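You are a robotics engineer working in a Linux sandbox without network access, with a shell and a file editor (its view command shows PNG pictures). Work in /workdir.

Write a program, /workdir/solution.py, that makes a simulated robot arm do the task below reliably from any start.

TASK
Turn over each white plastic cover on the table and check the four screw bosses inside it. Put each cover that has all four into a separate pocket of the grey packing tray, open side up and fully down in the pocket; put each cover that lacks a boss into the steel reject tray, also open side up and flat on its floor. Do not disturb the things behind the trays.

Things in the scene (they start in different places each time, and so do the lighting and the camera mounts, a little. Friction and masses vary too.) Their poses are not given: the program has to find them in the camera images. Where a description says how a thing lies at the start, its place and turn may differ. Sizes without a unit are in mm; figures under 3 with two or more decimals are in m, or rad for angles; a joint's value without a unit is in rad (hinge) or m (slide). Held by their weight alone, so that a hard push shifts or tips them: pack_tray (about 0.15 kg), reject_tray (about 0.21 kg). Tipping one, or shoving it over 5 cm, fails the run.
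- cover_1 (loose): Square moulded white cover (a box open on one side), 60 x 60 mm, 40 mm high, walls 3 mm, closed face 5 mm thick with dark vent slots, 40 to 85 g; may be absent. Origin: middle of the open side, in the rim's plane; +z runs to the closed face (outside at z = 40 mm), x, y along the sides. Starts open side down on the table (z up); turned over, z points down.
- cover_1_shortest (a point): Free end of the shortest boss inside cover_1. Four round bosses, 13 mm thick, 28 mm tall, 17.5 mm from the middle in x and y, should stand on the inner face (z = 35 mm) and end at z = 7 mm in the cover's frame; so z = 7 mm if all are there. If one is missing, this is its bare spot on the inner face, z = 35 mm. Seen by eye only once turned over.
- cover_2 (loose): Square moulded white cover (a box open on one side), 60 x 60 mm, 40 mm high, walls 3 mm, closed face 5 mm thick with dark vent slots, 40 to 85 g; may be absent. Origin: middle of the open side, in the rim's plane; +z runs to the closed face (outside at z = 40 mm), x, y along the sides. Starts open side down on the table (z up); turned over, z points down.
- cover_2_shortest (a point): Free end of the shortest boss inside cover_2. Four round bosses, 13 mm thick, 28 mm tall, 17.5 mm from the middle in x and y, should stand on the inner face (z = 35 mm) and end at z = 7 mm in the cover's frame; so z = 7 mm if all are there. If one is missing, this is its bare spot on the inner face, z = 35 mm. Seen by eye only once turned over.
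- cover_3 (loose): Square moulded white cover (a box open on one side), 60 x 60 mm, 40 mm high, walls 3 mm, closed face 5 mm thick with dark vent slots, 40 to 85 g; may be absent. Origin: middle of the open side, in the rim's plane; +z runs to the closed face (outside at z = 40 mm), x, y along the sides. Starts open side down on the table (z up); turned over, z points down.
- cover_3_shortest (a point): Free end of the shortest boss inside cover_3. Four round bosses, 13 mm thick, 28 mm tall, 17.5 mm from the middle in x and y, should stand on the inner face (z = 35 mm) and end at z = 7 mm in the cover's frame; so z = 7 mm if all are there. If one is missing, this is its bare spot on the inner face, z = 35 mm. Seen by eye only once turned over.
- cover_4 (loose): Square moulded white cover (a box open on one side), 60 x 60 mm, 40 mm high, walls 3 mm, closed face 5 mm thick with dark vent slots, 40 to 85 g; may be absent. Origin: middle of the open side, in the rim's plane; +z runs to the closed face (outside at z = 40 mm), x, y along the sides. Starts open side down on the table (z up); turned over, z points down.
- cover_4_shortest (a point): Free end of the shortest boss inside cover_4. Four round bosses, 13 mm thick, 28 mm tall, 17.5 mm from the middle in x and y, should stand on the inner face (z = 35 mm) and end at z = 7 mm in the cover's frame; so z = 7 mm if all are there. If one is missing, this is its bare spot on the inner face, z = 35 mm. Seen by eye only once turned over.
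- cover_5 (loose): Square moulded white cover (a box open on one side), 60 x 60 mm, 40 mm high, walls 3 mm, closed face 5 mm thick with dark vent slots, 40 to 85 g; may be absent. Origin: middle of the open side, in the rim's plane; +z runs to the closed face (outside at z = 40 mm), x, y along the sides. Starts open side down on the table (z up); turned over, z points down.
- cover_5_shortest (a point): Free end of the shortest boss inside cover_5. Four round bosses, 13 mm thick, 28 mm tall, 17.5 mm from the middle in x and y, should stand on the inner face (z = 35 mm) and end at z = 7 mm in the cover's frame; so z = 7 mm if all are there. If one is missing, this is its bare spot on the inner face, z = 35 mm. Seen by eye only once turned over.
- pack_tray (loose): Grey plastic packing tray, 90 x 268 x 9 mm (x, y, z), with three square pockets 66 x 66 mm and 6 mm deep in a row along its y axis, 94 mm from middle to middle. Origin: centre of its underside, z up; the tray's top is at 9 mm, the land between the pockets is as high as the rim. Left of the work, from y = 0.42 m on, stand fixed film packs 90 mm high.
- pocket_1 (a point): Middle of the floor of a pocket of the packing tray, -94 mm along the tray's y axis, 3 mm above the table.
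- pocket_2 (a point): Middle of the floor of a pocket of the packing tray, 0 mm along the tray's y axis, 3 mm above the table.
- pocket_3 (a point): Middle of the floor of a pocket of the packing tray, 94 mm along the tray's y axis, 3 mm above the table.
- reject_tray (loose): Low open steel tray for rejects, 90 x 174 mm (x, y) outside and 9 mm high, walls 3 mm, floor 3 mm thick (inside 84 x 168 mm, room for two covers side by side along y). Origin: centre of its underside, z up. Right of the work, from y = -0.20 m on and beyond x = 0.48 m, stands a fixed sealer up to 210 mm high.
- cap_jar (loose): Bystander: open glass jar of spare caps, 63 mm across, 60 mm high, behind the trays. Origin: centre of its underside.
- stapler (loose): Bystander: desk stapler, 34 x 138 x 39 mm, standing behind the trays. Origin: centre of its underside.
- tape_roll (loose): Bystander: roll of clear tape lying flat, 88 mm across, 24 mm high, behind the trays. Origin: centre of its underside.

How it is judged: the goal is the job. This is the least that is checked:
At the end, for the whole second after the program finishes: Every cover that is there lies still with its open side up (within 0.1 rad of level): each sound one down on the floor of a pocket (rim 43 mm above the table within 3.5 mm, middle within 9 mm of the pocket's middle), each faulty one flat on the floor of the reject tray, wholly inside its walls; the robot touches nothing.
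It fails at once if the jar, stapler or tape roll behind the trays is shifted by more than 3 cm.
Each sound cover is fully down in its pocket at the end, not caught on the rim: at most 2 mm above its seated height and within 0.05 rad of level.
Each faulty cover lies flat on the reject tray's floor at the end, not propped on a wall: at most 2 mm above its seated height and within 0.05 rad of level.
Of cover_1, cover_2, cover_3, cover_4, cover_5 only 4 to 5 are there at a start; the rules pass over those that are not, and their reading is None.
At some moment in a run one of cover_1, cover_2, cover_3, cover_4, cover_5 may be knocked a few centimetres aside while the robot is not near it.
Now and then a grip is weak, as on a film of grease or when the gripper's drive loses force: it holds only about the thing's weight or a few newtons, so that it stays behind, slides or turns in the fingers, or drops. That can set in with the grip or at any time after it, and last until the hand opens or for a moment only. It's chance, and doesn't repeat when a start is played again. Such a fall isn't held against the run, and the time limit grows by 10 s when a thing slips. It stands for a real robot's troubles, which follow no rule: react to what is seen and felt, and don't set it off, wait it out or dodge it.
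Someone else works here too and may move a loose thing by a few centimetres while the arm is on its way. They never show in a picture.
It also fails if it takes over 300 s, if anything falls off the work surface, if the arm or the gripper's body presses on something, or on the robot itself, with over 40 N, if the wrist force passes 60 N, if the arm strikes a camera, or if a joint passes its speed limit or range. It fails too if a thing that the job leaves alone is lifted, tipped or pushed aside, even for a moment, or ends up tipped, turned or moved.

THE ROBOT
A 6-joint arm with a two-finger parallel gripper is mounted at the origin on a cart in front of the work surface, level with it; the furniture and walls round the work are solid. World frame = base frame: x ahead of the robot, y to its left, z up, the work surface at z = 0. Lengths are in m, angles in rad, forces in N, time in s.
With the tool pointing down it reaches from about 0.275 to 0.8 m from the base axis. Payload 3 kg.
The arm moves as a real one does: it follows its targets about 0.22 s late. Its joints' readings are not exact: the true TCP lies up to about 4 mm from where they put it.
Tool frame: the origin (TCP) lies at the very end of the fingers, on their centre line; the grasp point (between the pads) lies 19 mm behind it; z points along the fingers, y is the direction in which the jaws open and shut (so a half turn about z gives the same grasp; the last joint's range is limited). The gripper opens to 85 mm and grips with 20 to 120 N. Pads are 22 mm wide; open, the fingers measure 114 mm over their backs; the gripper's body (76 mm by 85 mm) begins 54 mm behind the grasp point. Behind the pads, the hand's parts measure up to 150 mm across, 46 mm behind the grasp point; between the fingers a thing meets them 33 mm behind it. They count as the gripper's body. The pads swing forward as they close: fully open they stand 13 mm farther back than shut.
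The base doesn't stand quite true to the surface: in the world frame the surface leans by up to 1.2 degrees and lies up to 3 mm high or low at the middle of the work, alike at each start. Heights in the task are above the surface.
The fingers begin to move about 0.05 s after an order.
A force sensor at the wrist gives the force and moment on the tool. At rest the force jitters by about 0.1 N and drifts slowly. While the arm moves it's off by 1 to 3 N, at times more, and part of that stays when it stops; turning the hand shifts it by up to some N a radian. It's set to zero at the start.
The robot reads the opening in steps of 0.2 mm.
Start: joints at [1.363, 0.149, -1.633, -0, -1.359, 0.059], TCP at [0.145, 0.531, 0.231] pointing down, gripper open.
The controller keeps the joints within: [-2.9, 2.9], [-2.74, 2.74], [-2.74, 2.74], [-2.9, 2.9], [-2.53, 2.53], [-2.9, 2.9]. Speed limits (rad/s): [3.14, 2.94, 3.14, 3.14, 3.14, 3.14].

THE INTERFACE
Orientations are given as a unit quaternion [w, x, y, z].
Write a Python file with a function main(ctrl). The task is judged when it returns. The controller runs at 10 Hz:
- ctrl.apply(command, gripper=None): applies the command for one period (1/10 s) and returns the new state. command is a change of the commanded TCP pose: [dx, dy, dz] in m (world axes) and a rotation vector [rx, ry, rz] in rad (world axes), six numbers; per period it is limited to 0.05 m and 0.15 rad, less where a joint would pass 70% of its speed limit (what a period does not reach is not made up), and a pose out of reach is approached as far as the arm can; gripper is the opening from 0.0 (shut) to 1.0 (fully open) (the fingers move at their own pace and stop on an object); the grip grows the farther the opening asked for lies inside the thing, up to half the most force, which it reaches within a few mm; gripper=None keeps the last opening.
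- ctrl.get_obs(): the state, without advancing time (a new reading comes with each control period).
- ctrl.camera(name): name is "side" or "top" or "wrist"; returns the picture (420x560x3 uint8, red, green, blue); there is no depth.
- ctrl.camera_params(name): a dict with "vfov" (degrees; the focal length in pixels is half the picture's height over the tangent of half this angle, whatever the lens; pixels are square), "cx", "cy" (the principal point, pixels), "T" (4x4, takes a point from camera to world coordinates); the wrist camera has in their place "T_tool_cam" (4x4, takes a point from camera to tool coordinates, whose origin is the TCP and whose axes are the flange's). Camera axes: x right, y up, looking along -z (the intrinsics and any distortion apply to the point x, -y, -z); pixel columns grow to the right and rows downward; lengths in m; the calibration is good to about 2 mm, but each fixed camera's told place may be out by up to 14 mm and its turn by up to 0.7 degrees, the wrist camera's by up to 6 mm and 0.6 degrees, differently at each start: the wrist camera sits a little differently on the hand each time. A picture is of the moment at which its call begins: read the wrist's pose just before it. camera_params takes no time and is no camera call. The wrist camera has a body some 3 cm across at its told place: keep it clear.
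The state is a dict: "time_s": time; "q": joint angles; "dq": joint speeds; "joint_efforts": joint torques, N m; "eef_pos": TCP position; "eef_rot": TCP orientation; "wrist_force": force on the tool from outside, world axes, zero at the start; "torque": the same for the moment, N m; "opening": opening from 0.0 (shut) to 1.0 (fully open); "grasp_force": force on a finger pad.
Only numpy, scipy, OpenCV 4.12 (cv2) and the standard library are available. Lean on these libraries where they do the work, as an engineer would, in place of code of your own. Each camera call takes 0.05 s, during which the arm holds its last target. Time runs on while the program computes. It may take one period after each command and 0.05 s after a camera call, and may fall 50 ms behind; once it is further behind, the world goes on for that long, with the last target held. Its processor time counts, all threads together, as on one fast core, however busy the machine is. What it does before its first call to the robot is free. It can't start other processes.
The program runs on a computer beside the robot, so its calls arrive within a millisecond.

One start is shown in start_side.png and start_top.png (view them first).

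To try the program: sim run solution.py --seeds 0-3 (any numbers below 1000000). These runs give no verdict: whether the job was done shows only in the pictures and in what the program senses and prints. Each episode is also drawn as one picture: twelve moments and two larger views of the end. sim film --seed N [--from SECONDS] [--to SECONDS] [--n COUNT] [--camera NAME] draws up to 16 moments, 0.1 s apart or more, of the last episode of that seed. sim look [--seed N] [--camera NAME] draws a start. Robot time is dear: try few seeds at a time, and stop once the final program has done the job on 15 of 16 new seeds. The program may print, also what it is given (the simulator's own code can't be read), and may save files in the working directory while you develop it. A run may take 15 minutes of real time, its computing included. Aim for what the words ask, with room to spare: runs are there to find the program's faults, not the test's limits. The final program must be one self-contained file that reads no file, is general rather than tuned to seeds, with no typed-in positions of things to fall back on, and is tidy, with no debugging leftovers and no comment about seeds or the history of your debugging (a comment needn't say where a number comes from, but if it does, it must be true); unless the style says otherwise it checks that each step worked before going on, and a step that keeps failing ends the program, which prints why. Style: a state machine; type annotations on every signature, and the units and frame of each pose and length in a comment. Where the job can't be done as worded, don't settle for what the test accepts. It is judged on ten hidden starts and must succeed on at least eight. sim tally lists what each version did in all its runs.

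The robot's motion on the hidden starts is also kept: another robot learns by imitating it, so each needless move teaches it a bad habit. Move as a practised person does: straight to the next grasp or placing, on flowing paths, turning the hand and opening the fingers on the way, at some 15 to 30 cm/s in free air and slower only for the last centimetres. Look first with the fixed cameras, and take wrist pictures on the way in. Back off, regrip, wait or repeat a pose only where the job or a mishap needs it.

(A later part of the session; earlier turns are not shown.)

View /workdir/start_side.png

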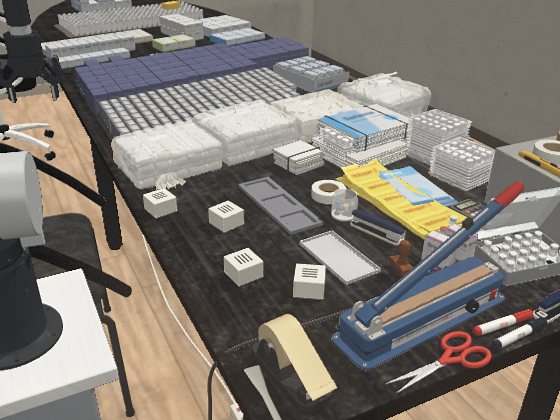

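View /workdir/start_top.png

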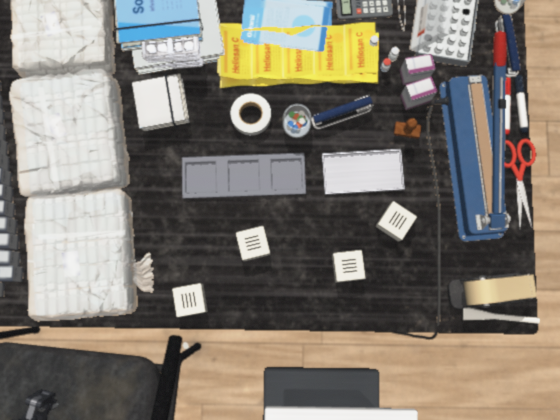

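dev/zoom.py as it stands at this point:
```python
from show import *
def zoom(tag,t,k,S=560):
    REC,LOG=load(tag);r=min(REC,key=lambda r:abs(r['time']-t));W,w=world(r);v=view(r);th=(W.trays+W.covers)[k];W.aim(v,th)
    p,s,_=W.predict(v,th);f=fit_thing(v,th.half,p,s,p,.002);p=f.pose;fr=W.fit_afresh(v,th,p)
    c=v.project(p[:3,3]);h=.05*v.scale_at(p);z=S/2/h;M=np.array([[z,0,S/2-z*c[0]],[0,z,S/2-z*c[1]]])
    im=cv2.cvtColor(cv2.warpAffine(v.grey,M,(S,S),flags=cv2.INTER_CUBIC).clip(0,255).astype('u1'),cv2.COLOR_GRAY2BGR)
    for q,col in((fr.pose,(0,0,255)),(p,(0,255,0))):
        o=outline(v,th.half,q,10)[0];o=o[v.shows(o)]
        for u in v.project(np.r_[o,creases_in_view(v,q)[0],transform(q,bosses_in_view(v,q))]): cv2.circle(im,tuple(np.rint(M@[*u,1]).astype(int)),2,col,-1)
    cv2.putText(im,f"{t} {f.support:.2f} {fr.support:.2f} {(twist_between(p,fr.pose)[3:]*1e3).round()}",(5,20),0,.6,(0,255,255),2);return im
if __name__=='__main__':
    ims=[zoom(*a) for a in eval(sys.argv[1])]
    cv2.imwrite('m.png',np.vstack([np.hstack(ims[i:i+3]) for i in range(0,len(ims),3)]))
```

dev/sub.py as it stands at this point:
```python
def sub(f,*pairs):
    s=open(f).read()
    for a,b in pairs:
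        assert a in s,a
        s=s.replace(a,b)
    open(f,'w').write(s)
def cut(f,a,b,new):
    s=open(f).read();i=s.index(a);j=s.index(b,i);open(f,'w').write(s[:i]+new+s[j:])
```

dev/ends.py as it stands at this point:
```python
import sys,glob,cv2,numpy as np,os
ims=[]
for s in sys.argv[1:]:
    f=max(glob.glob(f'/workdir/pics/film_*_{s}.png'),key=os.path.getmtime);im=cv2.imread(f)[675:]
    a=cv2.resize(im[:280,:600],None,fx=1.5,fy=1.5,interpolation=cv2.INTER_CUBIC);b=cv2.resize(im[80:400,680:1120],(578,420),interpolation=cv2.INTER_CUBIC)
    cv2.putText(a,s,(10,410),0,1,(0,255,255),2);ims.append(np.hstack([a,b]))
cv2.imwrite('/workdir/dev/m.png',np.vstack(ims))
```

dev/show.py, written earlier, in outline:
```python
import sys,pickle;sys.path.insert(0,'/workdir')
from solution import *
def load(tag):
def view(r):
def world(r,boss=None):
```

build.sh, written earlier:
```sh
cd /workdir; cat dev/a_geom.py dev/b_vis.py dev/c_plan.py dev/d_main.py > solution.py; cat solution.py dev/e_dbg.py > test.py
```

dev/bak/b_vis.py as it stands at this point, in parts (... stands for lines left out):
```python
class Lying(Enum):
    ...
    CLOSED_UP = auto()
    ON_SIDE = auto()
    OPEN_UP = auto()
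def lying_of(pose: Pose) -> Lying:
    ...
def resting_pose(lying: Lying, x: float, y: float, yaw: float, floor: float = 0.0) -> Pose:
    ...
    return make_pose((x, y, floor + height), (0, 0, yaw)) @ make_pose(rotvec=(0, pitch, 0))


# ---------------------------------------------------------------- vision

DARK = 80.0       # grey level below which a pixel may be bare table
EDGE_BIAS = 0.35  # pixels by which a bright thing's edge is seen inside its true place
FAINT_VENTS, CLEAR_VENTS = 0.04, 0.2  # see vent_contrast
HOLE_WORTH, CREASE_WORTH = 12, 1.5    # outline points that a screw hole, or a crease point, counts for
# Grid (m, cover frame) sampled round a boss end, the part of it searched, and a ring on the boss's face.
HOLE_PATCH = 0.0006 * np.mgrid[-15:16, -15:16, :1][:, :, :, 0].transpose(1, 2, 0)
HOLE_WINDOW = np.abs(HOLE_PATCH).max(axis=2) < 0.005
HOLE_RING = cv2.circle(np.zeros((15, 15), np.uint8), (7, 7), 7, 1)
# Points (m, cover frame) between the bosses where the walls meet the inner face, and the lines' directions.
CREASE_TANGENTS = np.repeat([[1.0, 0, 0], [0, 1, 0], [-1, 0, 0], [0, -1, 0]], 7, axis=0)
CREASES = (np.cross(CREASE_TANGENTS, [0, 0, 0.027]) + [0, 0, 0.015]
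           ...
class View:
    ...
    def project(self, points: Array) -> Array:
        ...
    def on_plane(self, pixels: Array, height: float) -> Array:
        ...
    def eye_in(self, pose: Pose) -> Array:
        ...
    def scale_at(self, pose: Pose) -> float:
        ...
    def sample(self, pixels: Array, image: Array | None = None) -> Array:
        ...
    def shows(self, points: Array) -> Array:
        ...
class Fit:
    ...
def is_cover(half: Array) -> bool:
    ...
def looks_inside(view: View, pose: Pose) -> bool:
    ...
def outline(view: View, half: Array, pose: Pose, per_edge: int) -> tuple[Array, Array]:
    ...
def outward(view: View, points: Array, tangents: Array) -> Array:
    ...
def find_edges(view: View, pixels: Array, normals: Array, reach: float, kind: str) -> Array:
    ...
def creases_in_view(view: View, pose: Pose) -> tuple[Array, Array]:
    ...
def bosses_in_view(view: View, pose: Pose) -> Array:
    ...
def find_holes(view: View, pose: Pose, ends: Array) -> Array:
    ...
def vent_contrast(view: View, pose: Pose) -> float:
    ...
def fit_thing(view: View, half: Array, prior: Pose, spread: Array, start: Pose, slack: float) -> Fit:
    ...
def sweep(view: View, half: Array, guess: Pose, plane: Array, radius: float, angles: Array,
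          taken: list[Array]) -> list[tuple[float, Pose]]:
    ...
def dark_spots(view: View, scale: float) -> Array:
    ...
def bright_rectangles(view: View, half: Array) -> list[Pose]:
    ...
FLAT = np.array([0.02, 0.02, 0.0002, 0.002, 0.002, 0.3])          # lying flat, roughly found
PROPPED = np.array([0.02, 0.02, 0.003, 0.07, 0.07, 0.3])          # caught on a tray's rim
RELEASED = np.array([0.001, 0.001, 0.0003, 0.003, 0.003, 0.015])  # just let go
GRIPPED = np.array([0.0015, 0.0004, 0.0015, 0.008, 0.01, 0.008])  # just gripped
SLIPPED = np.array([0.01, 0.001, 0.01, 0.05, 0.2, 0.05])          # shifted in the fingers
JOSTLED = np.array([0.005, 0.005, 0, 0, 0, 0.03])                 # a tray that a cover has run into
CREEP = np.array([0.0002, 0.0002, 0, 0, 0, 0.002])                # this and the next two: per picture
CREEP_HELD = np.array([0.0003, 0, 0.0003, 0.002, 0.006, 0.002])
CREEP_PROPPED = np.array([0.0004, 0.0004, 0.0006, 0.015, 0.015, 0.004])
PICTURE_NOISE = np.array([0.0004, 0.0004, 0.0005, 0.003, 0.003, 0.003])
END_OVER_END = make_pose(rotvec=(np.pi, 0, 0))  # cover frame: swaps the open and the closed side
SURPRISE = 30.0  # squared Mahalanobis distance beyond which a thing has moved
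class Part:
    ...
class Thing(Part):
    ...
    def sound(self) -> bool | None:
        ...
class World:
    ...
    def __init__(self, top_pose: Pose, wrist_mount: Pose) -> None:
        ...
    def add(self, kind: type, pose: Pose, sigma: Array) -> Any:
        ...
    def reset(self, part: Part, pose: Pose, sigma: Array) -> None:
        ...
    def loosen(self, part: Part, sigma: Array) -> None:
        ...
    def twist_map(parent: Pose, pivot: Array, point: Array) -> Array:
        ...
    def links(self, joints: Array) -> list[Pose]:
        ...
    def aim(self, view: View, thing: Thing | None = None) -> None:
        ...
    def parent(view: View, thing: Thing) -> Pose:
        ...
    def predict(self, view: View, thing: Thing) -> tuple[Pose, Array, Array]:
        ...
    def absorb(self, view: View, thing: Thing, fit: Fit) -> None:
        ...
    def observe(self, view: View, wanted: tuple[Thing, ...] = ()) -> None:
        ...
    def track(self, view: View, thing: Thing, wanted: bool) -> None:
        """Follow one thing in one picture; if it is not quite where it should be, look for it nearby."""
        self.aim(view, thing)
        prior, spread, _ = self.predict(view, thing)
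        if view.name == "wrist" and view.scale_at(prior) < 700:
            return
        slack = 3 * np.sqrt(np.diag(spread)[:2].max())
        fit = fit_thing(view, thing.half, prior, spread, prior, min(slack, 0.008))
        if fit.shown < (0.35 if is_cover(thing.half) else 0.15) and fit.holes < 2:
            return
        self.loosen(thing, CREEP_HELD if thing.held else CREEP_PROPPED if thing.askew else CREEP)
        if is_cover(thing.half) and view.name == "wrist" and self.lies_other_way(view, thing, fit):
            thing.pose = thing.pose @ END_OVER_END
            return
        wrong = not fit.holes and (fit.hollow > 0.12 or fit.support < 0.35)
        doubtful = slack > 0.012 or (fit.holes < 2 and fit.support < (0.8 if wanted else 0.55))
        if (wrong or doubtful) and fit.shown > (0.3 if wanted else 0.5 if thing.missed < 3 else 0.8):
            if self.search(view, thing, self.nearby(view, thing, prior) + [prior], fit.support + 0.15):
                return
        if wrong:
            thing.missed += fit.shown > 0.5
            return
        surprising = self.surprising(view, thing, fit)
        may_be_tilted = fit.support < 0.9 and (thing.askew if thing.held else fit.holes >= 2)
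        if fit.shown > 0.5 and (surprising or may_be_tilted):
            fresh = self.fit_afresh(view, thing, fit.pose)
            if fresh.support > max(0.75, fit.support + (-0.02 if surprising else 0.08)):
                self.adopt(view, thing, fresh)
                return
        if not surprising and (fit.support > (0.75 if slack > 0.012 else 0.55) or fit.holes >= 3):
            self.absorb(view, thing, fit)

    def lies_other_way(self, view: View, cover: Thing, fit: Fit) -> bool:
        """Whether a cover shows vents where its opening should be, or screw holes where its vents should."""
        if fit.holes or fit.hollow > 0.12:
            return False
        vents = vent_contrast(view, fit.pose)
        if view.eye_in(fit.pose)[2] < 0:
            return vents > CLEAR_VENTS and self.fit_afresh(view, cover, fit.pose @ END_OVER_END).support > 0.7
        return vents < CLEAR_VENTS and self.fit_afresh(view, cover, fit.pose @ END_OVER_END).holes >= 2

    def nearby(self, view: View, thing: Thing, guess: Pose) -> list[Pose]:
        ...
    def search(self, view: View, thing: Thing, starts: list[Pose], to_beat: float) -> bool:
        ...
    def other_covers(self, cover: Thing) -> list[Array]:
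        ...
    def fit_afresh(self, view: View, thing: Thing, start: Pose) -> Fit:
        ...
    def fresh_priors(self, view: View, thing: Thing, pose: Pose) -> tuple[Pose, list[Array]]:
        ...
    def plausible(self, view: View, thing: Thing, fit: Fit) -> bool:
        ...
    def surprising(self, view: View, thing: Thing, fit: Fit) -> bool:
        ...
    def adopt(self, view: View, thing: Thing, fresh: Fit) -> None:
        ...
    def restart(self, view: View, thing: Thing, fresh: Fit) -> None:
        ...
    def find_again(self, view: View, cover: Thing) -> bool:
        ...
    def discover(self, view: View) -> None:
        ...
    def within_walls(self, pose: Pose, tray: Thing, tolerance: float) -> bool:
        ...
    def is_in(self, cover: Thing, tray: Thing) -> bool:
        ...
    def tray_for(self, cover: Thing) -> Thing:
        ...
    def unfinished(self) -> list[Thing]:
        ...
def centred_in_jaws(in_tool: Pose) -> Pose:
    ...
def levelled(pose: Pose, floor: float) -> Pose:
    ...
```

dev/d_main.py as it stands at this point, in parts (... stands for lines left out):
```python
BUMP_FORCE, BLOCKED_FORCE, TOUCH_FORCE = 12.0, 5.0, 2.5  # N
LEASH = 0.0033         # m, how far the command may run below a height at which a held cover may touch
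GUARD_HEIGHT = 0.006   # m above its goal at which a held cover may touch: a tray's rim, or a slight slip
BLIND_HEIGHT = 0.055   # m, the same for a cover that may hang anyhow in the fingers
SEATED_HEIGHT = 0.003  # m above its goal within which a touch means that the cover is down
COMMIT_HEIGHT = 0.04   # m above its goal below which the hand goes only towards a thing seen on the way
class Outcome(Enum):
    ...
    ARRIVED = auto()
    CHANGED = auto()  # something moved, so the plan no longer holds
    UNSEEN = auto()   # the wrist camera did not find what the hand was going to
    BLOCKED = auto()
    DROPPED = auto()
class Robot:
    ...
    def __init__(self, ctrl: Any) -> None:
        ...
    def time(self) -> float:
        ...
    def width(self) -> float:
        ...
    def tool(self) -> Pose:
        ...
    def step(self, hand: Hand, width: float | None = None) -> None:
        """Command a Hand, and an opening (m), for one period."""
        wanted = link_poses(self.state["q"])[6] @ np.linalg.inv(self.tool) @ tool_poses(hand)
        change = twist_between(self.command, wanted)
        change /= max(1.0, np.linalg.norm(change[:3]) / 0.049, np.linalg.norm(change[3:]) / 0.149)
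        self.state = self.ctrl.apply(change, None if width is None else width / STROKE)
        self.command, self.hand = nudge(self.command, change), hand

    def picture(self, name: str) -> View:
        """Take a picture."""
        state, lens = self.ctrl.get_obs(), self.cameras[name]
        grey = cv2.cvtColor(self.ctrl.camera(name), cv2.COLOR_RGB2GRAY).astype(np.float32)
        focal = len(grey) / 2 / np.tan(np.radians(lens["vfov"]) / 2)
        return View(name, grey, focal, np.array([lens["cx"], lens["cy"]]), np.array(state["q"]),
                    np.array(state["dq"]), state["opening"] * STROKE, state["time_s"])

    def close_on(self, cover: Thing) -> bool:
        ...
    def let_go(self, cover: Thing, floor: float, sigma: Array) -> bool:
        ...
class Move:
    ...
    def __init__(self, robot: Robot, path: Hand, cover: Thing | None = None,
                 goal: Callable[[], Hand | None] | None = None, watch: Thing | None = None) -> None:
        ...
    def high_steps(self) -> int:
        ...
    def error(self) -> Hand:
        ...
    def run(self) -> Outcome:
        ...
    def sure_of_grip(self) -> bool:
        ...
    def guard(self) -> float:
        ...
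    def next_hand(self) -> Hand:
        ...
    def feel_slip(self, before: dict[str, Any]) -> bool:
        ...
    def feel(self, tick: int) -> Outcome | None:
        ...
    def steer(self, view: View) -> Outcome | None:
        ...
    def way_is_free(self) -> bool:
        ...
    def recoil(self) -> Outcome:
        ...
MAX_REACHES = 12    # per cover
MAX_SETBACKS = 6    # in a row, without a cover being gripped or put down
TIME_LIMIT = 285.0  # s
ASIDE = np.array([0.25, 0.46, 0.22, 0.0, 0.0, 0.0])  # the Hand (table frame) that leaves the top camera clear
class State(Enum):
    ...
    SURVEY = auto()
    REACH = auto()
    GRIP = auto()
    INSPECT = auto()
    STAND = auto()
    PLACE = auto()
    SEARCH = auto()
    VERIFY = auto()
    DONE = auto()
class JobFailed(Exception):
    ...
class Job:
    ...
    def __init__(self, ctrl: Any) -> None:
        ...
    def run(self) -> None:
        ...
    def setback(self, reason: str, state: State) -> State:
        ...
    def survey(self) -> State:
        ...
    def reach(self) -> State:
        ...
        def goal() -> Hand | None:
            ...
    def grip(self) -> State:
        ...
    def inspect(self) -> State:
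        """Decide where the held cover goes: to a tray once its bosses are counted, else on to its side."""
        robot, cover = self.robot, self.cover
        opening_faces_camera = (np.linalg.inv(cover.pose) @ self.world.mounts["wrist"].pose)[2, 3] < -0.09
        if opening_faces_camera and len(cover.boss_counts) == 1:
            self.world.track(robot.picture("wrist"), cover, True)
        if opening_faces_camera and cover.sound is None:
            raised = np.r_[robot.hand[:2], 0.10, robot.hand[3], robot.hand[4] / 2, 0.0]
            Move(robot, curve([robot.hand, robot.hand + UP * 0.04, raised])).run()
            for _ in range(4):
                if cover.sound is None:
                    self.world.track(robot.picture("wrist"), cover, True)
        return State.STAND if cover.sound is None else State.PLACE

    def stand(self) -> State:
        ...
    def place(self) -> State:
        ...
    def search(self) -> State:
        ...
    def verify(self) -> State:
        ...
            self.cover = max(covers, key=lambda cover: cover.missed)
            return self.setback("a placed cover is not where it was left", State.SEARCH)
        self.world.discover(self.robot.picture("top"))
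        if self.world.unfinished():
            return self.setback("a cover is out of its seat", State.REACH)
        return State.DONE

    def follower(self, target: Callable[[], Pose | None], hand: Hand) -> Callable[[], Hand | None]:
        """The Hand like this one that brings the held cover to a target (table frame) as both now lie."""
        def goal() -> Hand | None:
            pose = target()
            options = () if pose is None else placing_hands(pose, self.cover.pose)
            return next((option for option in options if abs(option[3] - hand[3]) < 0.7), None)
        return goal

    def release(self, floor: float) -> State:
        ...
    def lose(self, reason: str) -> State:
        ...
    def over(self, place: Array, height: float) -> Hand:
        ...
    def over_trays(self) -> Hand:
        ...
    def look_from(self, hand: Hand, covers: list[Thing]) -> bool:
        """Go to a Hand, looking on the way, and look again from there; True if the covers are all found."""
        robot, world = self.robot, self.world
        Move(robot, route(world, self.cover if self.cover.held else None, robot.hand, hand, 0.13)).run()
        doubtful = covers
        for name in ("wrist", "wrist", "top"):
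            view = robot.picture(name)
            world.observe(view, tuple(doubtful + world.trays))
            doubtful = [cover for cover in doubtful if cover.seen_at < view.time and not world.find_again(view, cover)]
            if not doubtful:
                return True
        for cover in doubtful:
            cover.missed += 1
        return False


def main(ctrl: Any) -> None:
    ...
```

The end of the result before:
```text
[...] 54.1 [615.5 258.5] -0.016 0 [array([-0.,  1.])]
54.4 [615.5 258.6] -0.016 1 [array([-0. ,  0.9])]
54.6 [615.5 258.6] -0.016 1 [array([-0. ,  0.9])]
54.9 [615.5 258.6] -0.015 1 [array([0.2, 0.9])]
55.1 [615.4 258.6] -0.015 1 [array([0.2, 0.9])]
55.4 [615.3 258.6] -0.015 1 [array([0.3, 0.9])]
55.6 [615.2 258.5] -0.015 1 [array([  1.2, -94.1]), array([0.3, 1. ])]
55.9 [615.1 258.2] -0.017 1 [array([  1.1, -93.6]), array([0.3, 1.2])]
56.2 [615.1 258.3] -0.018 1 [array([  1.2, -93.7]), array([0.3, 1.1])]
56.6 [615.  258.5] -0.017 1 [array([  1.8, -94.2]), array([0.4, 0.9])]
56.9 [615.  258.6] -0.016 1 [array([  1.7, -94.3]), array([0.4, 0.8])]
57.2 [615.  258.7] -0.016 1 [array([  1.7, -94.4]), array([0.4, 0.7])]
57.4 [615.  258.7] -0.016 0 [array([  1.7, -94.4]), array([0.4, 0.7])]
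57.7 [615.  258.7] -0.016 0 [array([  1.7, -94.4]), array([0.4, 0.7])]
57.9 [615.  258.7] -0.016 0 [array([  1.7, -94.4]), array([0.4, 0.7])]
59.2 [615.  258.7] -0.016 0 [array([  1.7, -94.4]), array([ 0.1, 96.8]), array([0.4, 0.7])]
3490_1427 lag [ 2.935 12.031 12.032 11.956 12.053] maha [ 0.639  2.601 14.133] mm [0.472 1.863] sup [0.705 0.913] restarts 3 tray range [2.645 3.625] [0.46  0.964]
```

```bash
cd /workdir/dev && export OPENBLAS_NUM_THREADS=1 && python3 replay.py 3490_1427 | cut -c1-200; python3 zoom.py "[('3490_1427',46.8,2),('3490_1427',47.1,2),('3490_1427',47.5,2)]"
```

View /workdir/dev/m.png

```text
  10.4 place missed [0]
  12.4 place restart 3 held=False d=[ 33.  13.  -0.  -2.   1. -33.] sup=1.00 sh=1.00 holes=0 
  24.9 reach restart 2 held=False d=[  1.  -0.   3. -17. -87.  -2.] sup=0.93 sh=0.72 holes=2 PROPPED
  28.0 stand restart 4 held=True d=[ -0.  -1.  -3. -55.  18.   1.] sup=1.00 sh=0.70 holes=0 
  34.5 place missed [1]
  35.9 reach missed [1]
  55.4 place missed [4]
  56.2 place missed [2]
  60.1 reach missed [5]
  61.1 reach missed [4]
  64.3 stand missed [2]
  75.2 verify missed [4, 6]
3490_1427 maha [ 0.515  2.486 12.329] support [0.736 0.92  0.983] cpu 0.023 0.164
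   [array([ 0,  0, 12]), array([ 0, 16,  0]), array([ 1, 20,  0]), array([ 0,  0, 43]), array([ 0,  0, 12])] [-0.002  0.     0.002  0.002 -0.001  0.001] [-0.004  0.008  1.    -0.   ]
   pitch 4 [-40.3, -40.3, -40.2, -40.1, -40.1, -40.0, -40.0, -40.0]
   pitch 0 [-40.1, -40.1, -40.1, -39.9, -40.0, -39.9, -40.0, -40.0]
   pitch 2 [-40.0, -39.8, -39.8, -39.5, -39.7, -39.7, -39.8, -39.8]
   pitch 3 [-40.3, -40.2, -40.2, -40.2, -40.1, -40.0, -40.1, -40.1, -40.2, -40.2, -40.2, -40.1, -40.2, -40.2, -40.3, -40.3, -40.3, -40.3, -40.3, -40.3, -40.3, -40.2, -40.2, -40.2, -40.2, -40.2, -40.2,
   pitch 1 [-40.2, -40.3, -40.2, -39.9, -39.8, -39.6, -39.3, -38.2, -37.9, -37.7]
    True [  1.2 -93.3  16.2]    True [  2.6 -42.9  18.4]    True [ 1.8 42.3 18.2]    True [-2.3 97.  17.8]    True [-0.7  1.9 18. ]
```

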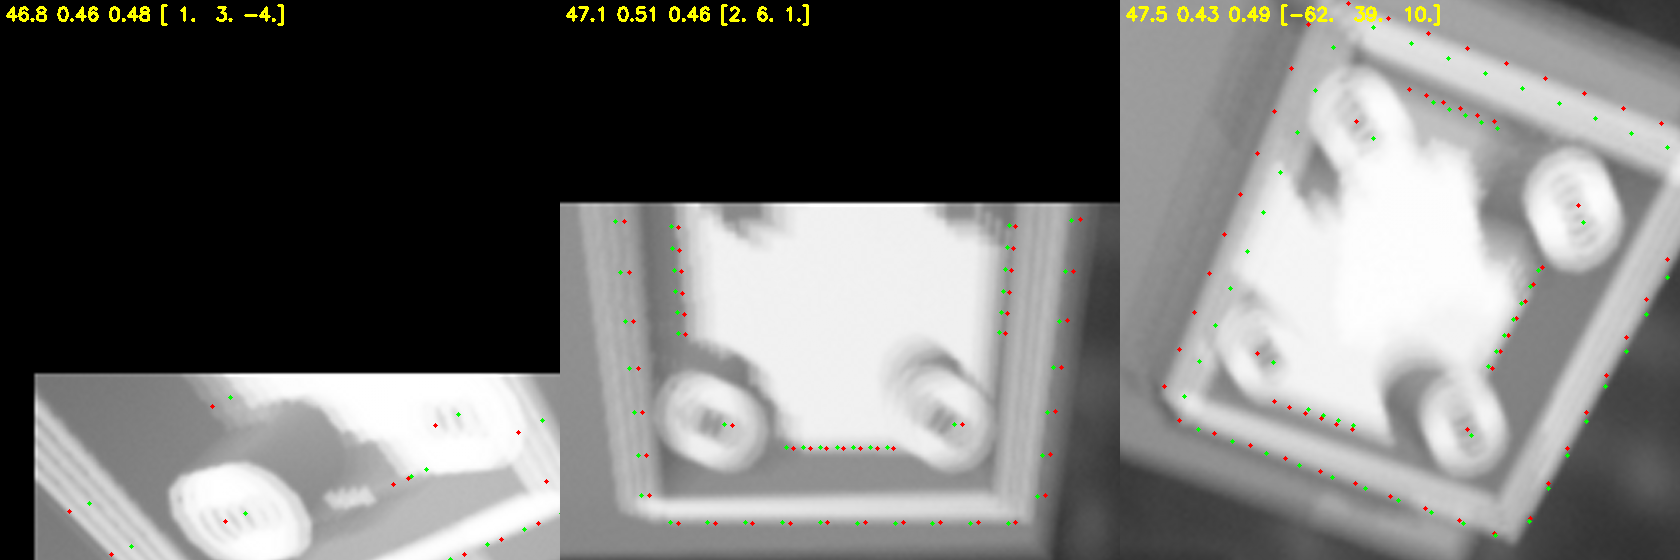

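```bash
cd /workdir/dev && export OPENBLAS_NUM_THREADS=1 && cat > e4.py <<'E'
from sub import *
sub('b_vis.py',("""        if view.name == "wrist" and view.scale_at(prior) < 700:
            return
""","""        if view.name == "wrist" and (view.scale_at(prior) < 700 or self.holes_smeared(view, thing)):
            return
"""),
("""    def lies_other_way(""",'''    def holes_smeared(self, view: View, thing: Thing) -> bool:
        """Whether a wrist picture looks into a cover with too much motion blur to show its screw holes."""
        if thing.held or not is_cover(thing.half) or not looks_inside(view, thing.pose):
            return False
        ends = transform(thing.pose, BOSS_ENDS)
        later = transform(view.links[6] @ np.linalg.inv(self.links(view.joints)[6]), ends)
        blur = 2 * np.linalg.norm(view.project(later) - view.project(ends), axis=1).max()  # pixels
        return bool(blur > MAX_BLUR * view.scale_at(thing.pose))

    def lies_other_way('''),
("""FAINT_VENTS, CLEAR""","""MAX_BLUR = 0.003  # m, the longest smear in which a screw hole still shows
FAINT_VENTS, CLEAR"""))
sub('d_main.py',("""        if opening_faces_camera and len(cover.boss_counts) == 1:
            self.world.track(robot.picture("wrist"), cover, True)
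        if opening_faces_camera and cover.sound is None:
            raised = np.r_[robot.hand[:2], 0.10, robot.hand[3], robot.hand[4] / 2, 0.0]
            Move(robot, curve([robot.hand, robot.hand + UP * 0.04, raised])).run()
            for _ in range(4):
                if cover.sound is None:
                    self.world.track(robot.picture("wrist"), cover, True)
        return""","""        if opening_faces_camera and not self.count_bosses(2):
            raised = np.r_[robot.hand[:2], 0.10, robot.hand[3], robot.hand[4] / 2, 0.0]
            Move(robot, curve([robot.hand, robot.hand + UP * 0.04, raised])).run()
            self.count_bosses(4)
        return"""),
("""    def follower(""",'''    def count_bosses(self, pictures: int) -> bool:
        """Take up to this many pictures of the held cover if its count is in doubt; True once it is not."""
        for _ in range(pictures):
            if self.cover.sound is None:
                self.world.track(self.robot.picture("wrist"), self.cover, True)
        return self.cover.sound is not None

    def follower('''),
("""        doubtful = covers
""","""        robot.steady()
        doubtful = covers
"""),
("""    def picture(self""",'''    def steady(self) -> None:
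        """Hold the last Hand until the arm is slow enough for a sharp wrist picture."""
        for _ in range(5):
            if self.world.lag * np.linalg.norm(self.state["dq"]) > 0.002:
                self.step(self.hand)

    def picture(self'''))
E
python3 e4.py && sh build.sh && for t in 3490_1427 3528_1443 3589_1459; do python3 replay.py $t | grep -v pitch | grep -v 'search missed\|reach missed'| cut -c1-200 & done; wait
```

```text
  10.4 place missed [0]
  12.4 place restart 3 held=False d=[ 33.  13.  -0.  -2.   1. -33.] sup=1.00 sh=1.00 holes=0 
  28.0 stand restart 4 held=True d=[ -0.  -1.  -3. -55.  18.   1.] sup=1.00 sh=0.70 holes=0 
  34.5 place missed [1]
  64.3 stand missed [2]
3490_1427 maha [0.497 2.324 8.655] support [0.784 0.934 0.991] cpu 0.014 0.156
   [array([ 0,  0, 11]), array([ 0, 15,  0]), array([ 0, 18,  0]), array([ 0,  0, 42]), array([ 0,  0, 11])] [-0.002  0.     0.003  0.002 -0.001  0.001] [-0.003  0.008  1.    -0.   ]
    True [  0.7 -93.9  17.6]    True [  2.7 -43.2  18.3]    True [ 2.  42.3 18. ]    True [-1.7 97.6 17.7]    True [-0.6  2.3 18. ]
  10.3 stand missed [2]
  10.6 stand missed [2]
  10.8 stand missed [2]
  11.1 stand missed [2]
  22.1 stand missed [2]
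  22.4 stand missed [2]
  31.2 place missed [2]
  31.4 place restart 2 held=False d=[-19. -10.  -0.   3.  -0. -16.] sup=0.96 sh=0.85 holes=0 
  47.7 reach restart 2 held=False d=[   5.   -0.    3.    9. -104.   -2.] sup=0.98 sh=1.00 holes=4 PROPPED
  52.5 stand restart 4 held=False d=[ -7.   5.  -0.   1.  -1. -50.] sup=1.00 sh=0.55 holes=3 
  58.6 place restart 2 held=True d=[ 0.  1. -2. 45. 12.  7.] sup=1.00 sh=0.70 holes=4 
3589_1459 maha [0.288 1.246 5.344] support [0.85  0.983 1.   ] cpu 0.019 0.144
   [array([ 0,  0, 29]), array([ 0, 15,  0]), array([ 0,  1, 49]), array([ 0,  0, 32])] [-0.002 -0.002  0.001  0.002  0.001 -0.   ] [-0.003  0.008  1.    -0.   ]
    True [ 0.6 94.8 17.9]    True [ 1.  42.8 18.8]    True [ -2.9 -90.6  17.9]    True [ 0.8  1.  17.8]
  4.8 stand missed [0]
  21.6 stand restart 4 held=True d=[  1.  -2.  -2. -75. -27.  -5.] sup=1.00 sh=0.73 holes=0 
  30.3 reach restart 4 held=False d=[-14.  -2.   3. -20. 125.  16.] sup=0.97 sh=1.00 holes=4 PROPPED
  63.6 verify restart 5 held=False d=[  3.   4.   5. 119. -53.  -5.] sup=0.83 sh=1.00 holes=4 PROPPED
3528_1443 maha [0.506 2.543 7.452] support [0.782 0.95  1.   ] cpu 0.025 0.226
   [array([ 0,  0, 13]), array([ 0, 14,  0]), array([ 0,  0, 15]), array([ 0,  0, 31])] [-0.001 -0.001  0.001  0.002 -0.    -0.   ] [-0.003  0.009  1.    -0.001]
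    True [ 2.7 -0.2 18.4]    True [  0.7 -42.7  18.1]    True [ -0.5 -93.1  18.8]    True [ 0.7 94.9 18.2]
```

```bash
cd /workdir && sim run test.py --seeds 11,100 2>&1 | cut -c1-220
```

```text
seed 11: ran (61.72 s, 0.92 s of it while the program computed)
  peaks (forces smoothed over 0.04 s; joint_speed as a share of its limit): {'wrist_N': 21.11, 'joint_speed': 0.47}; upsets: ['cover_4 knocked at 31.0 s']
  printed:
    13.8 s: placed a sound cover
       [17.5 reset part 4 held=True d=[  482.    66.    20. -2206.  1616.   648.] CLOSED_UP]
    17.7 s: the cover slipped out of the fingers
    29.7 s: placed a sound cover
    42.2 s: placed a faulty cover
    56.7 s: placed a sound cover
    DONE 59.5667
       True 12 [ 0  0 12] in tray mm [ 1.7  1.1 18.2] yaw 0.002 tilt 0.005 released [ 0.1  0.3 19. ] 0.003 -0.0
       False 14 [ 0 14  0] in tray mm [  1.1 -41.8  18.4] yaw 0.005 tilt 0.003 released [  0.1 -41.8  18.5] 0.003 4.0
       True 11 [ 0  0 11] in tray mm [ -0.1 -93.5  18.7] yaw 0.004 tilt 0.003 released [  0.1 -93.8  18.9] 0.003 -1.0
       True 20 [ 0  0 20] in tray mm [ 0.4 93.  18.1] yaw -0.006 tilt 0.005 released [ 0.2 94.3 18.9] 0.002 -0.0
       cpu 0.016 0.124 gaps []
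       tag 3528_1443 lag 0.0099
seed 100: ran (69.13 s, 0.88 s of it while the program computed)
  peaks (forces smoothed over 0.04 s; joint_speed as a share of its limit): {'wrist_N': 14.97, 'joint_speed': 0.48}; upsets: ['cover_5 knocked at 8.7 s']
  printed:
    12.2 s: placed a sound cover
       [12.4 reset part 3 held=False d=[ 33.  13.   0.   0.  -0. -26.] CLOSED_UP]
    23.7 s: placed a sound cover
    35.4 s: placed a faulty cover
    50.2 s: placed a sound cover
    64.4 s: placed a faulty cover
    DONE 66.9333
       True 11 [ 0  0 11] in tray mm [ -0.1 -94.2  17.7] yaw 0.005 tilt 0.001 released [  0.1 -93.7  17.7] 0.002 -1.0
       False 14 [ 0 14  0] in tray mm [  0.6 -41.7  18.4] yaw -0.003 tilt 0.003 released [  0.2 -41.8  18.2] 0.002 4.0
       False 18 [ 0 18  0] in tray mm [-0.4 42.8 18.1] yaw -0.0 tilt 0.001 released [ 0.1 42.3 18.6] 0.001 -1.0
       True 14 [ 0  0 14] in tray mm [-0.6 94.3 17.9] yaw -0.001 tilt 0.004 released [ 0.2 94.3 18.5] 0.003 -1.0
       True 11 [ 0  0 11] in tray mm [-0.6  1.7 18.1] yaw 0.003 tilt 0.003 released [ 0.1  0.2 18.1] 0.001 -0.0
       cpu 0.02 0.152 gaps []
       tag 3490_1427 lag 0.0121
seed 11 drawn, picture: /workdir/pics/film_33_11.png
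seed 100 drawn, picture: /workdir/pics/film_33_100.png
2 run
```

```bash
cd /workdir && awk 'length>120' solution.py; md5sum solution.py; sim run solution.py --seeds 200-203 2>&1 | cut -c1-220; python3 dev/ends.py 200 201 202 203
```

View /workdir/dev/m.png

```text
9765f570f53507ecf344d5e64c8caa80  solution.py
seed 200: ran (59.98 s, 0.18 s of it while the program computed)
  peaks (forces smoothed over 0.04 s; joint_speed as a share of its limit): {'wrist_N': 23.42, 'joint_speed': 0.48}
  printed:
    13.5 s: placed a faulty cover
    25.1 s: placed a faulty cover
    39.3 s: placed a sound cover
    43.2 s: the cover slipped out of the fingers
    55.8 s: placed a sound cover
    Done at 58.6 s: 2 packed, 2 rejected.
seed 201: ran (65.34 s, 0.14 s of it while the program computed)
  peaks (forces smoothed over 0.04 s; joint_speed as a share of its limit): {'wrist_N': 12.42, 'joint_speed': 0.47}; upsets: ['cover_3 knocked at 11.5 s']
  printed:
    12.5 s: placed a faulty cover
    24.0 s: placed a faulty cover
    35.7 s: placed a sound cover
    47.6 s: placed a sound cover
    61.5 s: placed a sound cover
    Done at 63.9 s: 3 packed, 2 rejected.
seed 202: ran (65.28 s, 0.12 s of it while the program computed)
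  peaks (forces smoothed over 0.04 s; joint_speed as a share of its limit): {'wrist_N': 20.39, 'joint_speed': 0.47}; upsets: ['cover_2 knocked at 50.3 s']
  printed:
    12.4 s: placed a faulty cover
    20.9 s: the cover can't be seated from this grip
    23.3 s: the cover can't be seated from this grip
    25.7 s: the cover can't be seated from this grip
    28.4 s: the cover can't be seated from this grip
    34.1 s: placed a faulty cover
    48.4 s: placed a sound cover
    61.2 s: placed a sound cover
    Done at 63.9 s: 2 packed, 2 rejected.
seed 203: ran (53.83 s, 0.12 s of it while the program computed)
  peaks (forces smoothed over 0.04 s; joint_speed as a share of its limit): {'wrist_N': 17.98, 'joint_speed': 0.48}; upsets: ['cover_1 was moved 23 mm at 10.9 s', 'cover_5 knocked at 15.7 s']
  printed:
    12.0 s: placed a faulty cover
    24.0 s: placed a sound cover
    35.6 s: placed a faulty cover
    49.5 s: placed a sound cover
    Done at 52.4 s: 2 packed, 2 rejected.
seed 200 drawn, picture: /workdir/pics/film_37_200.png
seed 201 drawn, picture: /workdir/pics/film_37_201.png
seed 202 drawn, picture: /workdir/pics/film_37_202.png
seed 203 drawn, picture: /workdir/pics/film_37_203.png
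4 run
```

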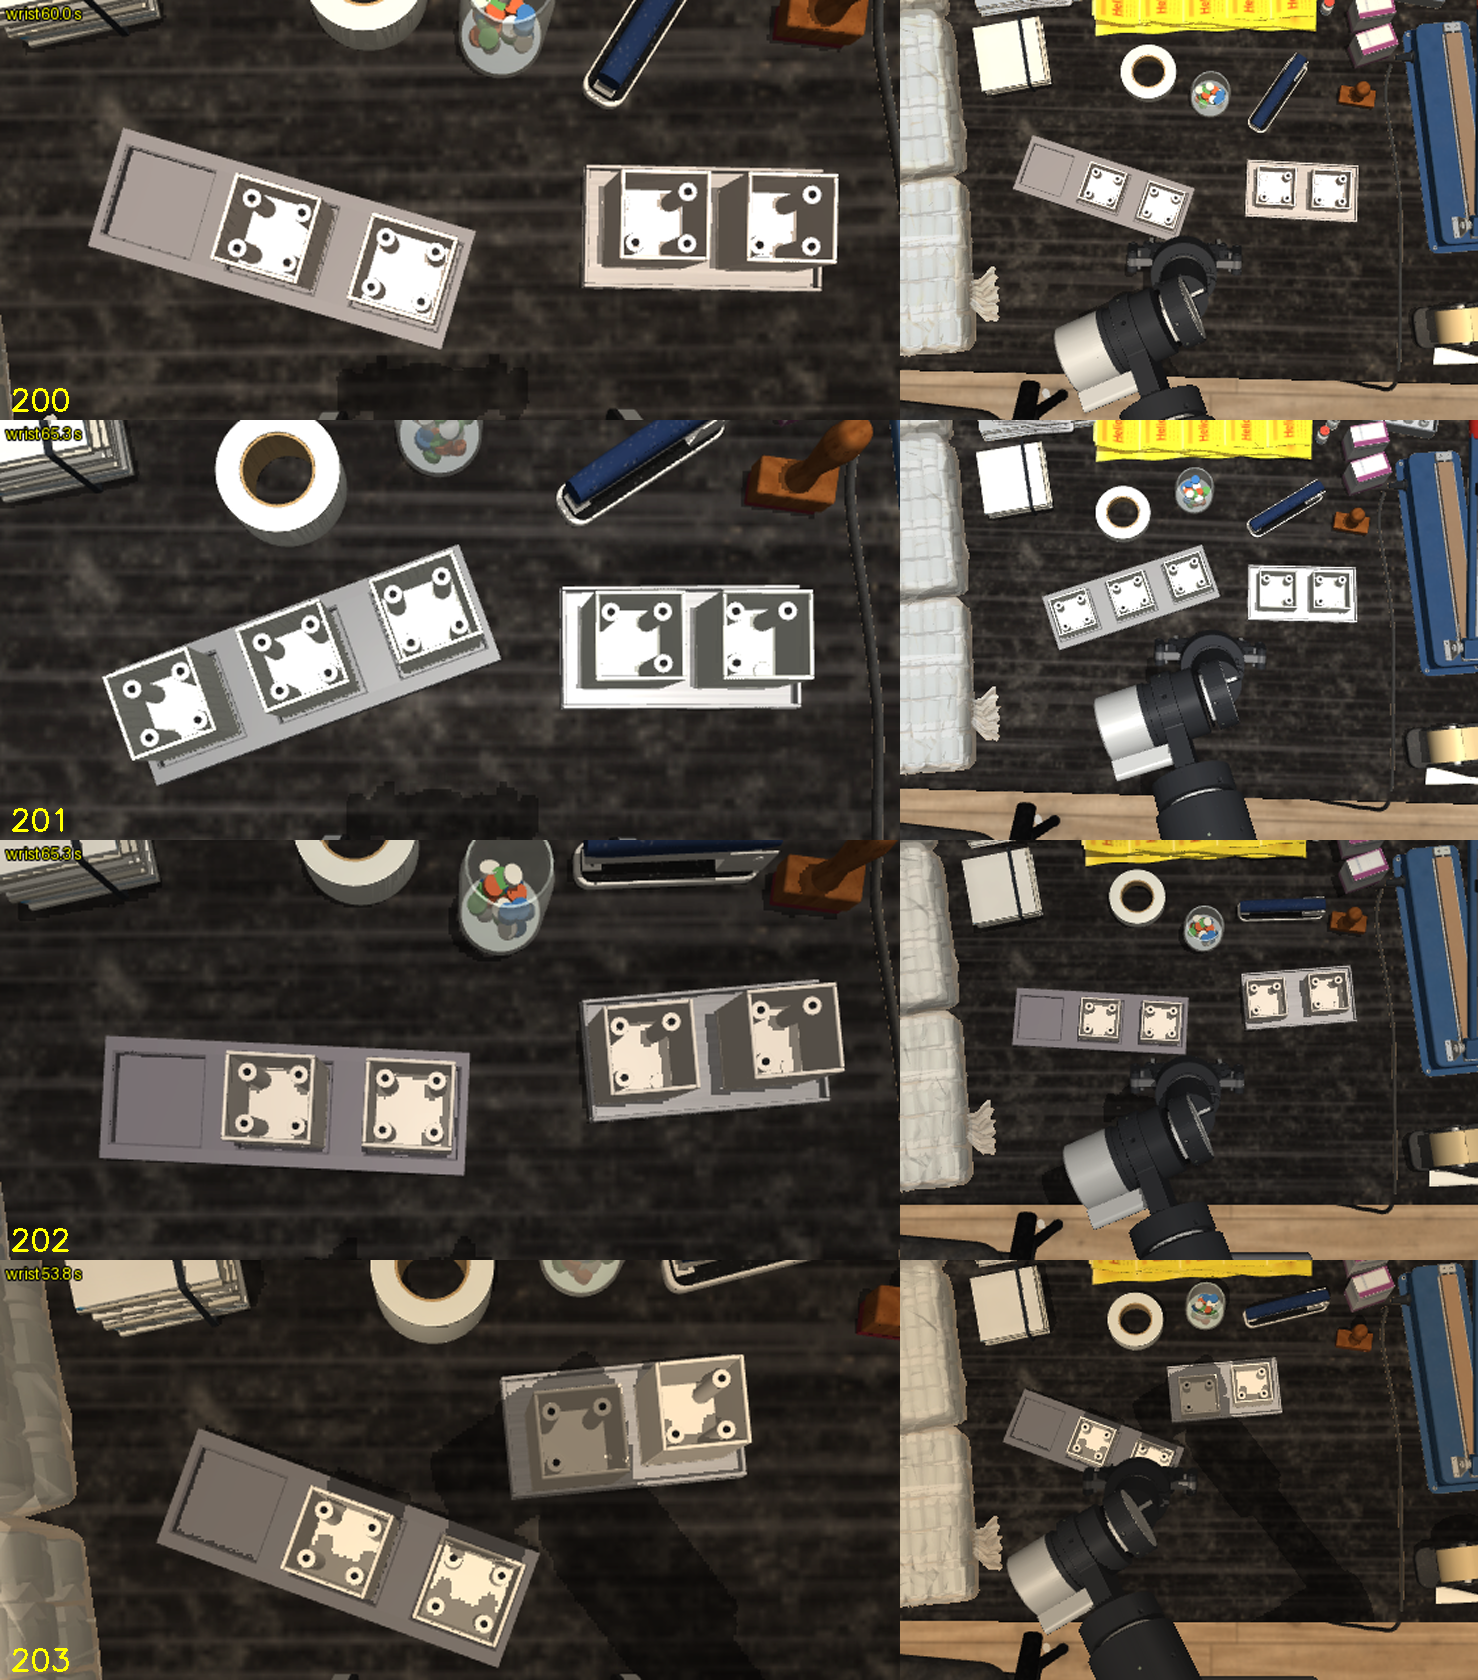

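```bash
cd /workdir && sim film --seed 202 --from 17 --to 34 --n 16 --camera side; sim run test.py --seeds 202 2>&1 | cut -c1-220
```

```text
picture: /workdir/pics/part_2_202.png
seed 202: ran (61.57 s, 0.92 s of it while the program computed)
  peaks (forces smoothed over 0.04 s; joint_speed as a share of its limit): {'wrist_N': 12.27, 'joint_speed': 0.47}; upsets: ['cover_2 knocked at 36.0 s']
  printed:
    12.4 s: placed a faulty cover
    24.2 s: placed a faulty cover
       [28.6 reset part 5 held=True d=[  487.    -0.    21.  2882.   202. -1086.] CLOSED_UP]
    28.8 s: the cover slipped out of the fingers
       [40.8 reset part 2 held=False d=[-4. 12.  0.  0. -1. -3.] OPEN_UP]
    42.1 s: placed a sound cover
    56.6 s: placed a sound cover
    DONE 59.35
       False 23 [ 1 22  0] in tray mm [-2.2 53.7 18.4] yaw -0.002 tilt 0.002 released [ 0.4 42.2 18.8] 0.001 6.0
       True 16 [ 0  0 16] in tray mm [ 0.3 -0.2 18.1] yaw -0.002 tilt 0.006 released [ 0.1  0.3 18.4] 0.002 2.0
       False 15 [ 0 15  0] in tray mm [  0.3 -41.5  18.4] yaw 0.0 tilt 0.005 released [  1.  -41.5  18.8] 0.001 0.0
       True 17 [ 0  0 17] in tray mm [  0.3 -93.3  18.1] yaw 0.007 tilt 0.002 released [  0.1 -93.7  18.6] 0.002 -0.0
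       cpu 0.017 0.164 gaps []
       tag 3795_1447 lag 0.0003
seed 202 drawn, picture: /workdir/pics/film_38_202.png
1 run
```

View /workdir/pics/part_2_202.png

```bash
cd /workdir/dev && export OPENBLAS_NUM_THREADS=1 && cat > cs.py <<'E'
from show import *
REC,LOG=load('3795_1447')
r=next(r for r in REC if r['state']=='place' and r['time']>19);W,w=world(r);c=[c for c in W.covers if c.held][0];c.boss_counts=[3,3];print(r['time'],c.pose,[t.pose[:3,3] for t in W.trays+W.covers],heading(W.trays[1].pose))
for margin in (0.012,.006,.003,0):
    H=HeightMap(W,c,margin)
    for y in REJECT_Y:
        seat=seat_pose(W.trays[1],y);hs=placing_hands(seat,c.pose)
        print(margin,y,'seat',H.gap(transform(seat,BOX_POINTS*COVER_HALF)).round(4),'az',np.degrees(hs[:,3]).round(),'lean',np.degrees(hs[:,4]).round(),'gap',H.gap(transform(tool_poses(hs),HAND_POINTS)).round(4),reachable(hs))
E
python3 cs.py
```

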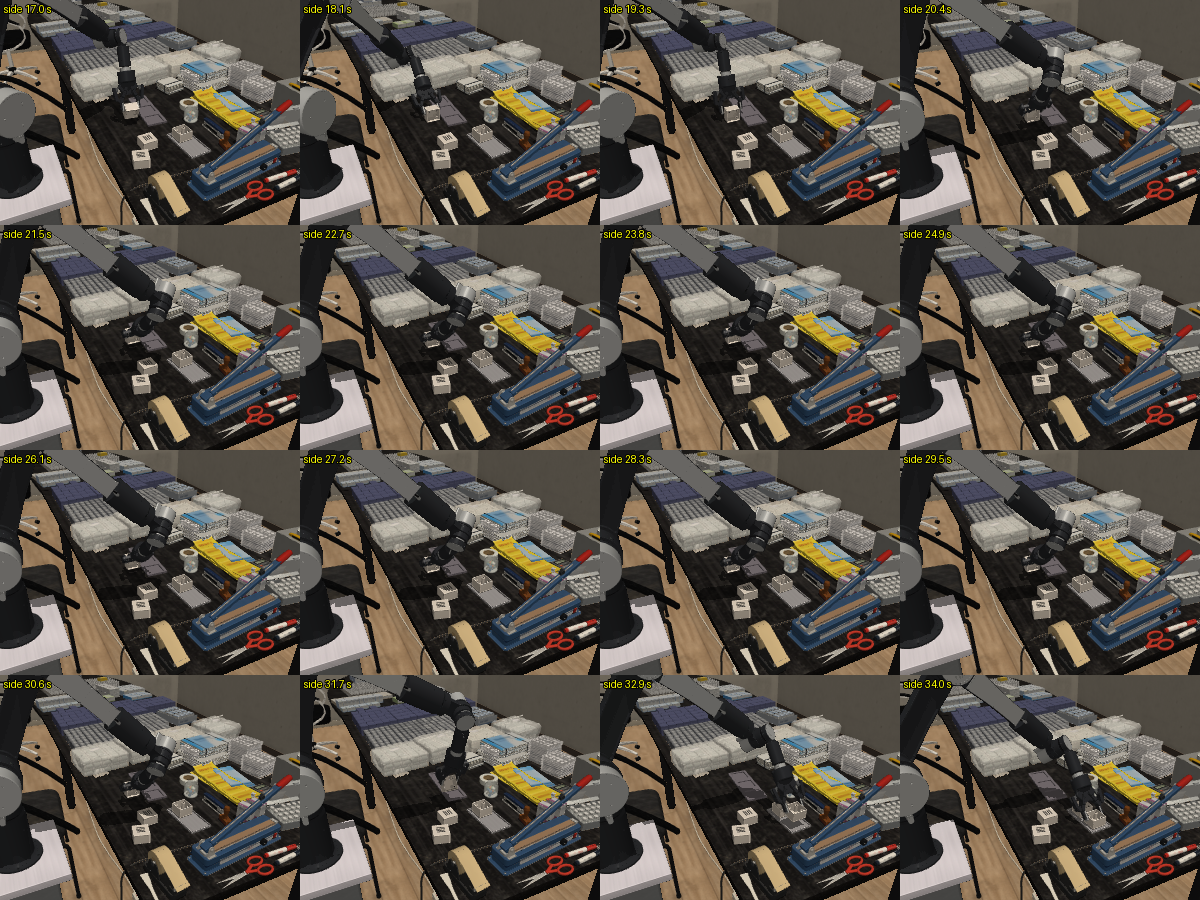

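```text
21.1 [[ 0.76  -0.003 -0.649  0.003]
 [ 0.001  1.    -0.002  0.   ]
 [ 0.649  0.001  0.76  -0.005]
 [ 0.     0.     0.     1.   ]] [array([0.59 , 0.248, 0.005]), array([ 0.631, -0.061,  0.005]), array([ 0.626, -0.016,  0.023]), array([ 0.414, -0.096,  0.02 ]), array([ 0.003,  0.   , -0.005]), array([ 0.479, -0.009,  0.02 ])] 0.08422780002352416
0.012 -0.042 seat -0.0062 az [-175.   95.    5.  -85.] lean [-40. -40. -40. -40.] gap [-0.025 -0.145 -0.025  0.001] [False  True False  True]
0.012 0.042 seat -0.0401 az [-175.   95.    5.  -85.] lean [-40. -40. -40. -40.] gap [-0.025 -0.054 -0.025 -0.025] [False  True False  True]
0.012 -0.049 seat -0.0062 az [-175.   95.    5.  -85.] lean [-40. -40. -40. -40.] gap [-0.009 -0.162 -0.152  0.005] [False  True False  True]
0.012 0.049 seat -0.0401 az [-175.   95.    5.  -85.] lean [-40. -40. -40. -40.] gap [-0.025 -0.054 -0.025 -0.025] [False  True False  True]
0.006 -0.042 seat -0.0062 az [-175.   95.    5.  -85.] lean [-40. -40. -40. -40.] gap [-0.009 -0.145 -0.009  0.005] [False  True False  True]
0.006 0.042 seat -0.0401 az [-175.   95.    5.  -85.] lean [-40. -40. -40. -40.] gap [-0.025 -0.054 -0.025 -0.011] [False  True False  True]
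0.006 -0.049 seat -0.0062 az [-175.   95.    5.  -85.] lean [-40. -40. -40. -40.] gap [ 0.005 -0.145  0.009  0.005] [False  True False  True]
0.006 0.049 seat -0.0401 az [-175.   95.    5.  -85.] lean [-40. -40. -40. -40.] gap [-0.025 -0.054 -0.025 -0.025] [False  True False  True]
0.003 -0.042 seat -0.0062 az [-175.   95.    5.  -85.] lean [-40. -40. -40. -40.] gap [-0.009 -0.145 -0.009  0.005] [False  True False  True]
0.003 0.042 seat -0.0401 az [-175.   95.    5.  -85.] lean [-40. -40. -40. -40.] gap [-0.025 -0.054 -0.025  0.009] [False  True False  True]
0.003 -0.049 seat -0.0062 az [-175.   95.    5.  -85.] lean [-40. -40. -40. -40.] gap [ 0.005 -0.145  0.009  0.005] [False  True False  True]
0.003 0.049 seat -0.0401 az [-175.   95.    5.  -85.] lean [-40. -40. -40. -40.] gap [-0.025 -0.054 -0.004  0.009] [False  True False  True]
0 -0.042 seat -0.0062 az [-175.   95.    5.  -85.] lean [-40. -40. -40. -40.] gap [ 0.009 -0.126  0.009  0.005] [False  True False  True]
0 0.042 seat -0.0401 az [-175.   95.    5.  -85.] lean [-40. -40. -40. -40.] gap [ 0.009 -0.054  0.009  0.009] [False  True False  True]
0 -0.049 seat -0.0062 az [-175.   95.    5.  -85.] lean [-40. -40. -40. -40.] gap [ 0.009 -0.145  0.009  0.005] [False  True False  True]
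0 0.049 seat -0.0401 az [-175.   95.    5.  -85.] lean [-40. -40. -40. -40.] gap [ 0.009 -0.054  0.009  0.009] [False  True False  True]
```

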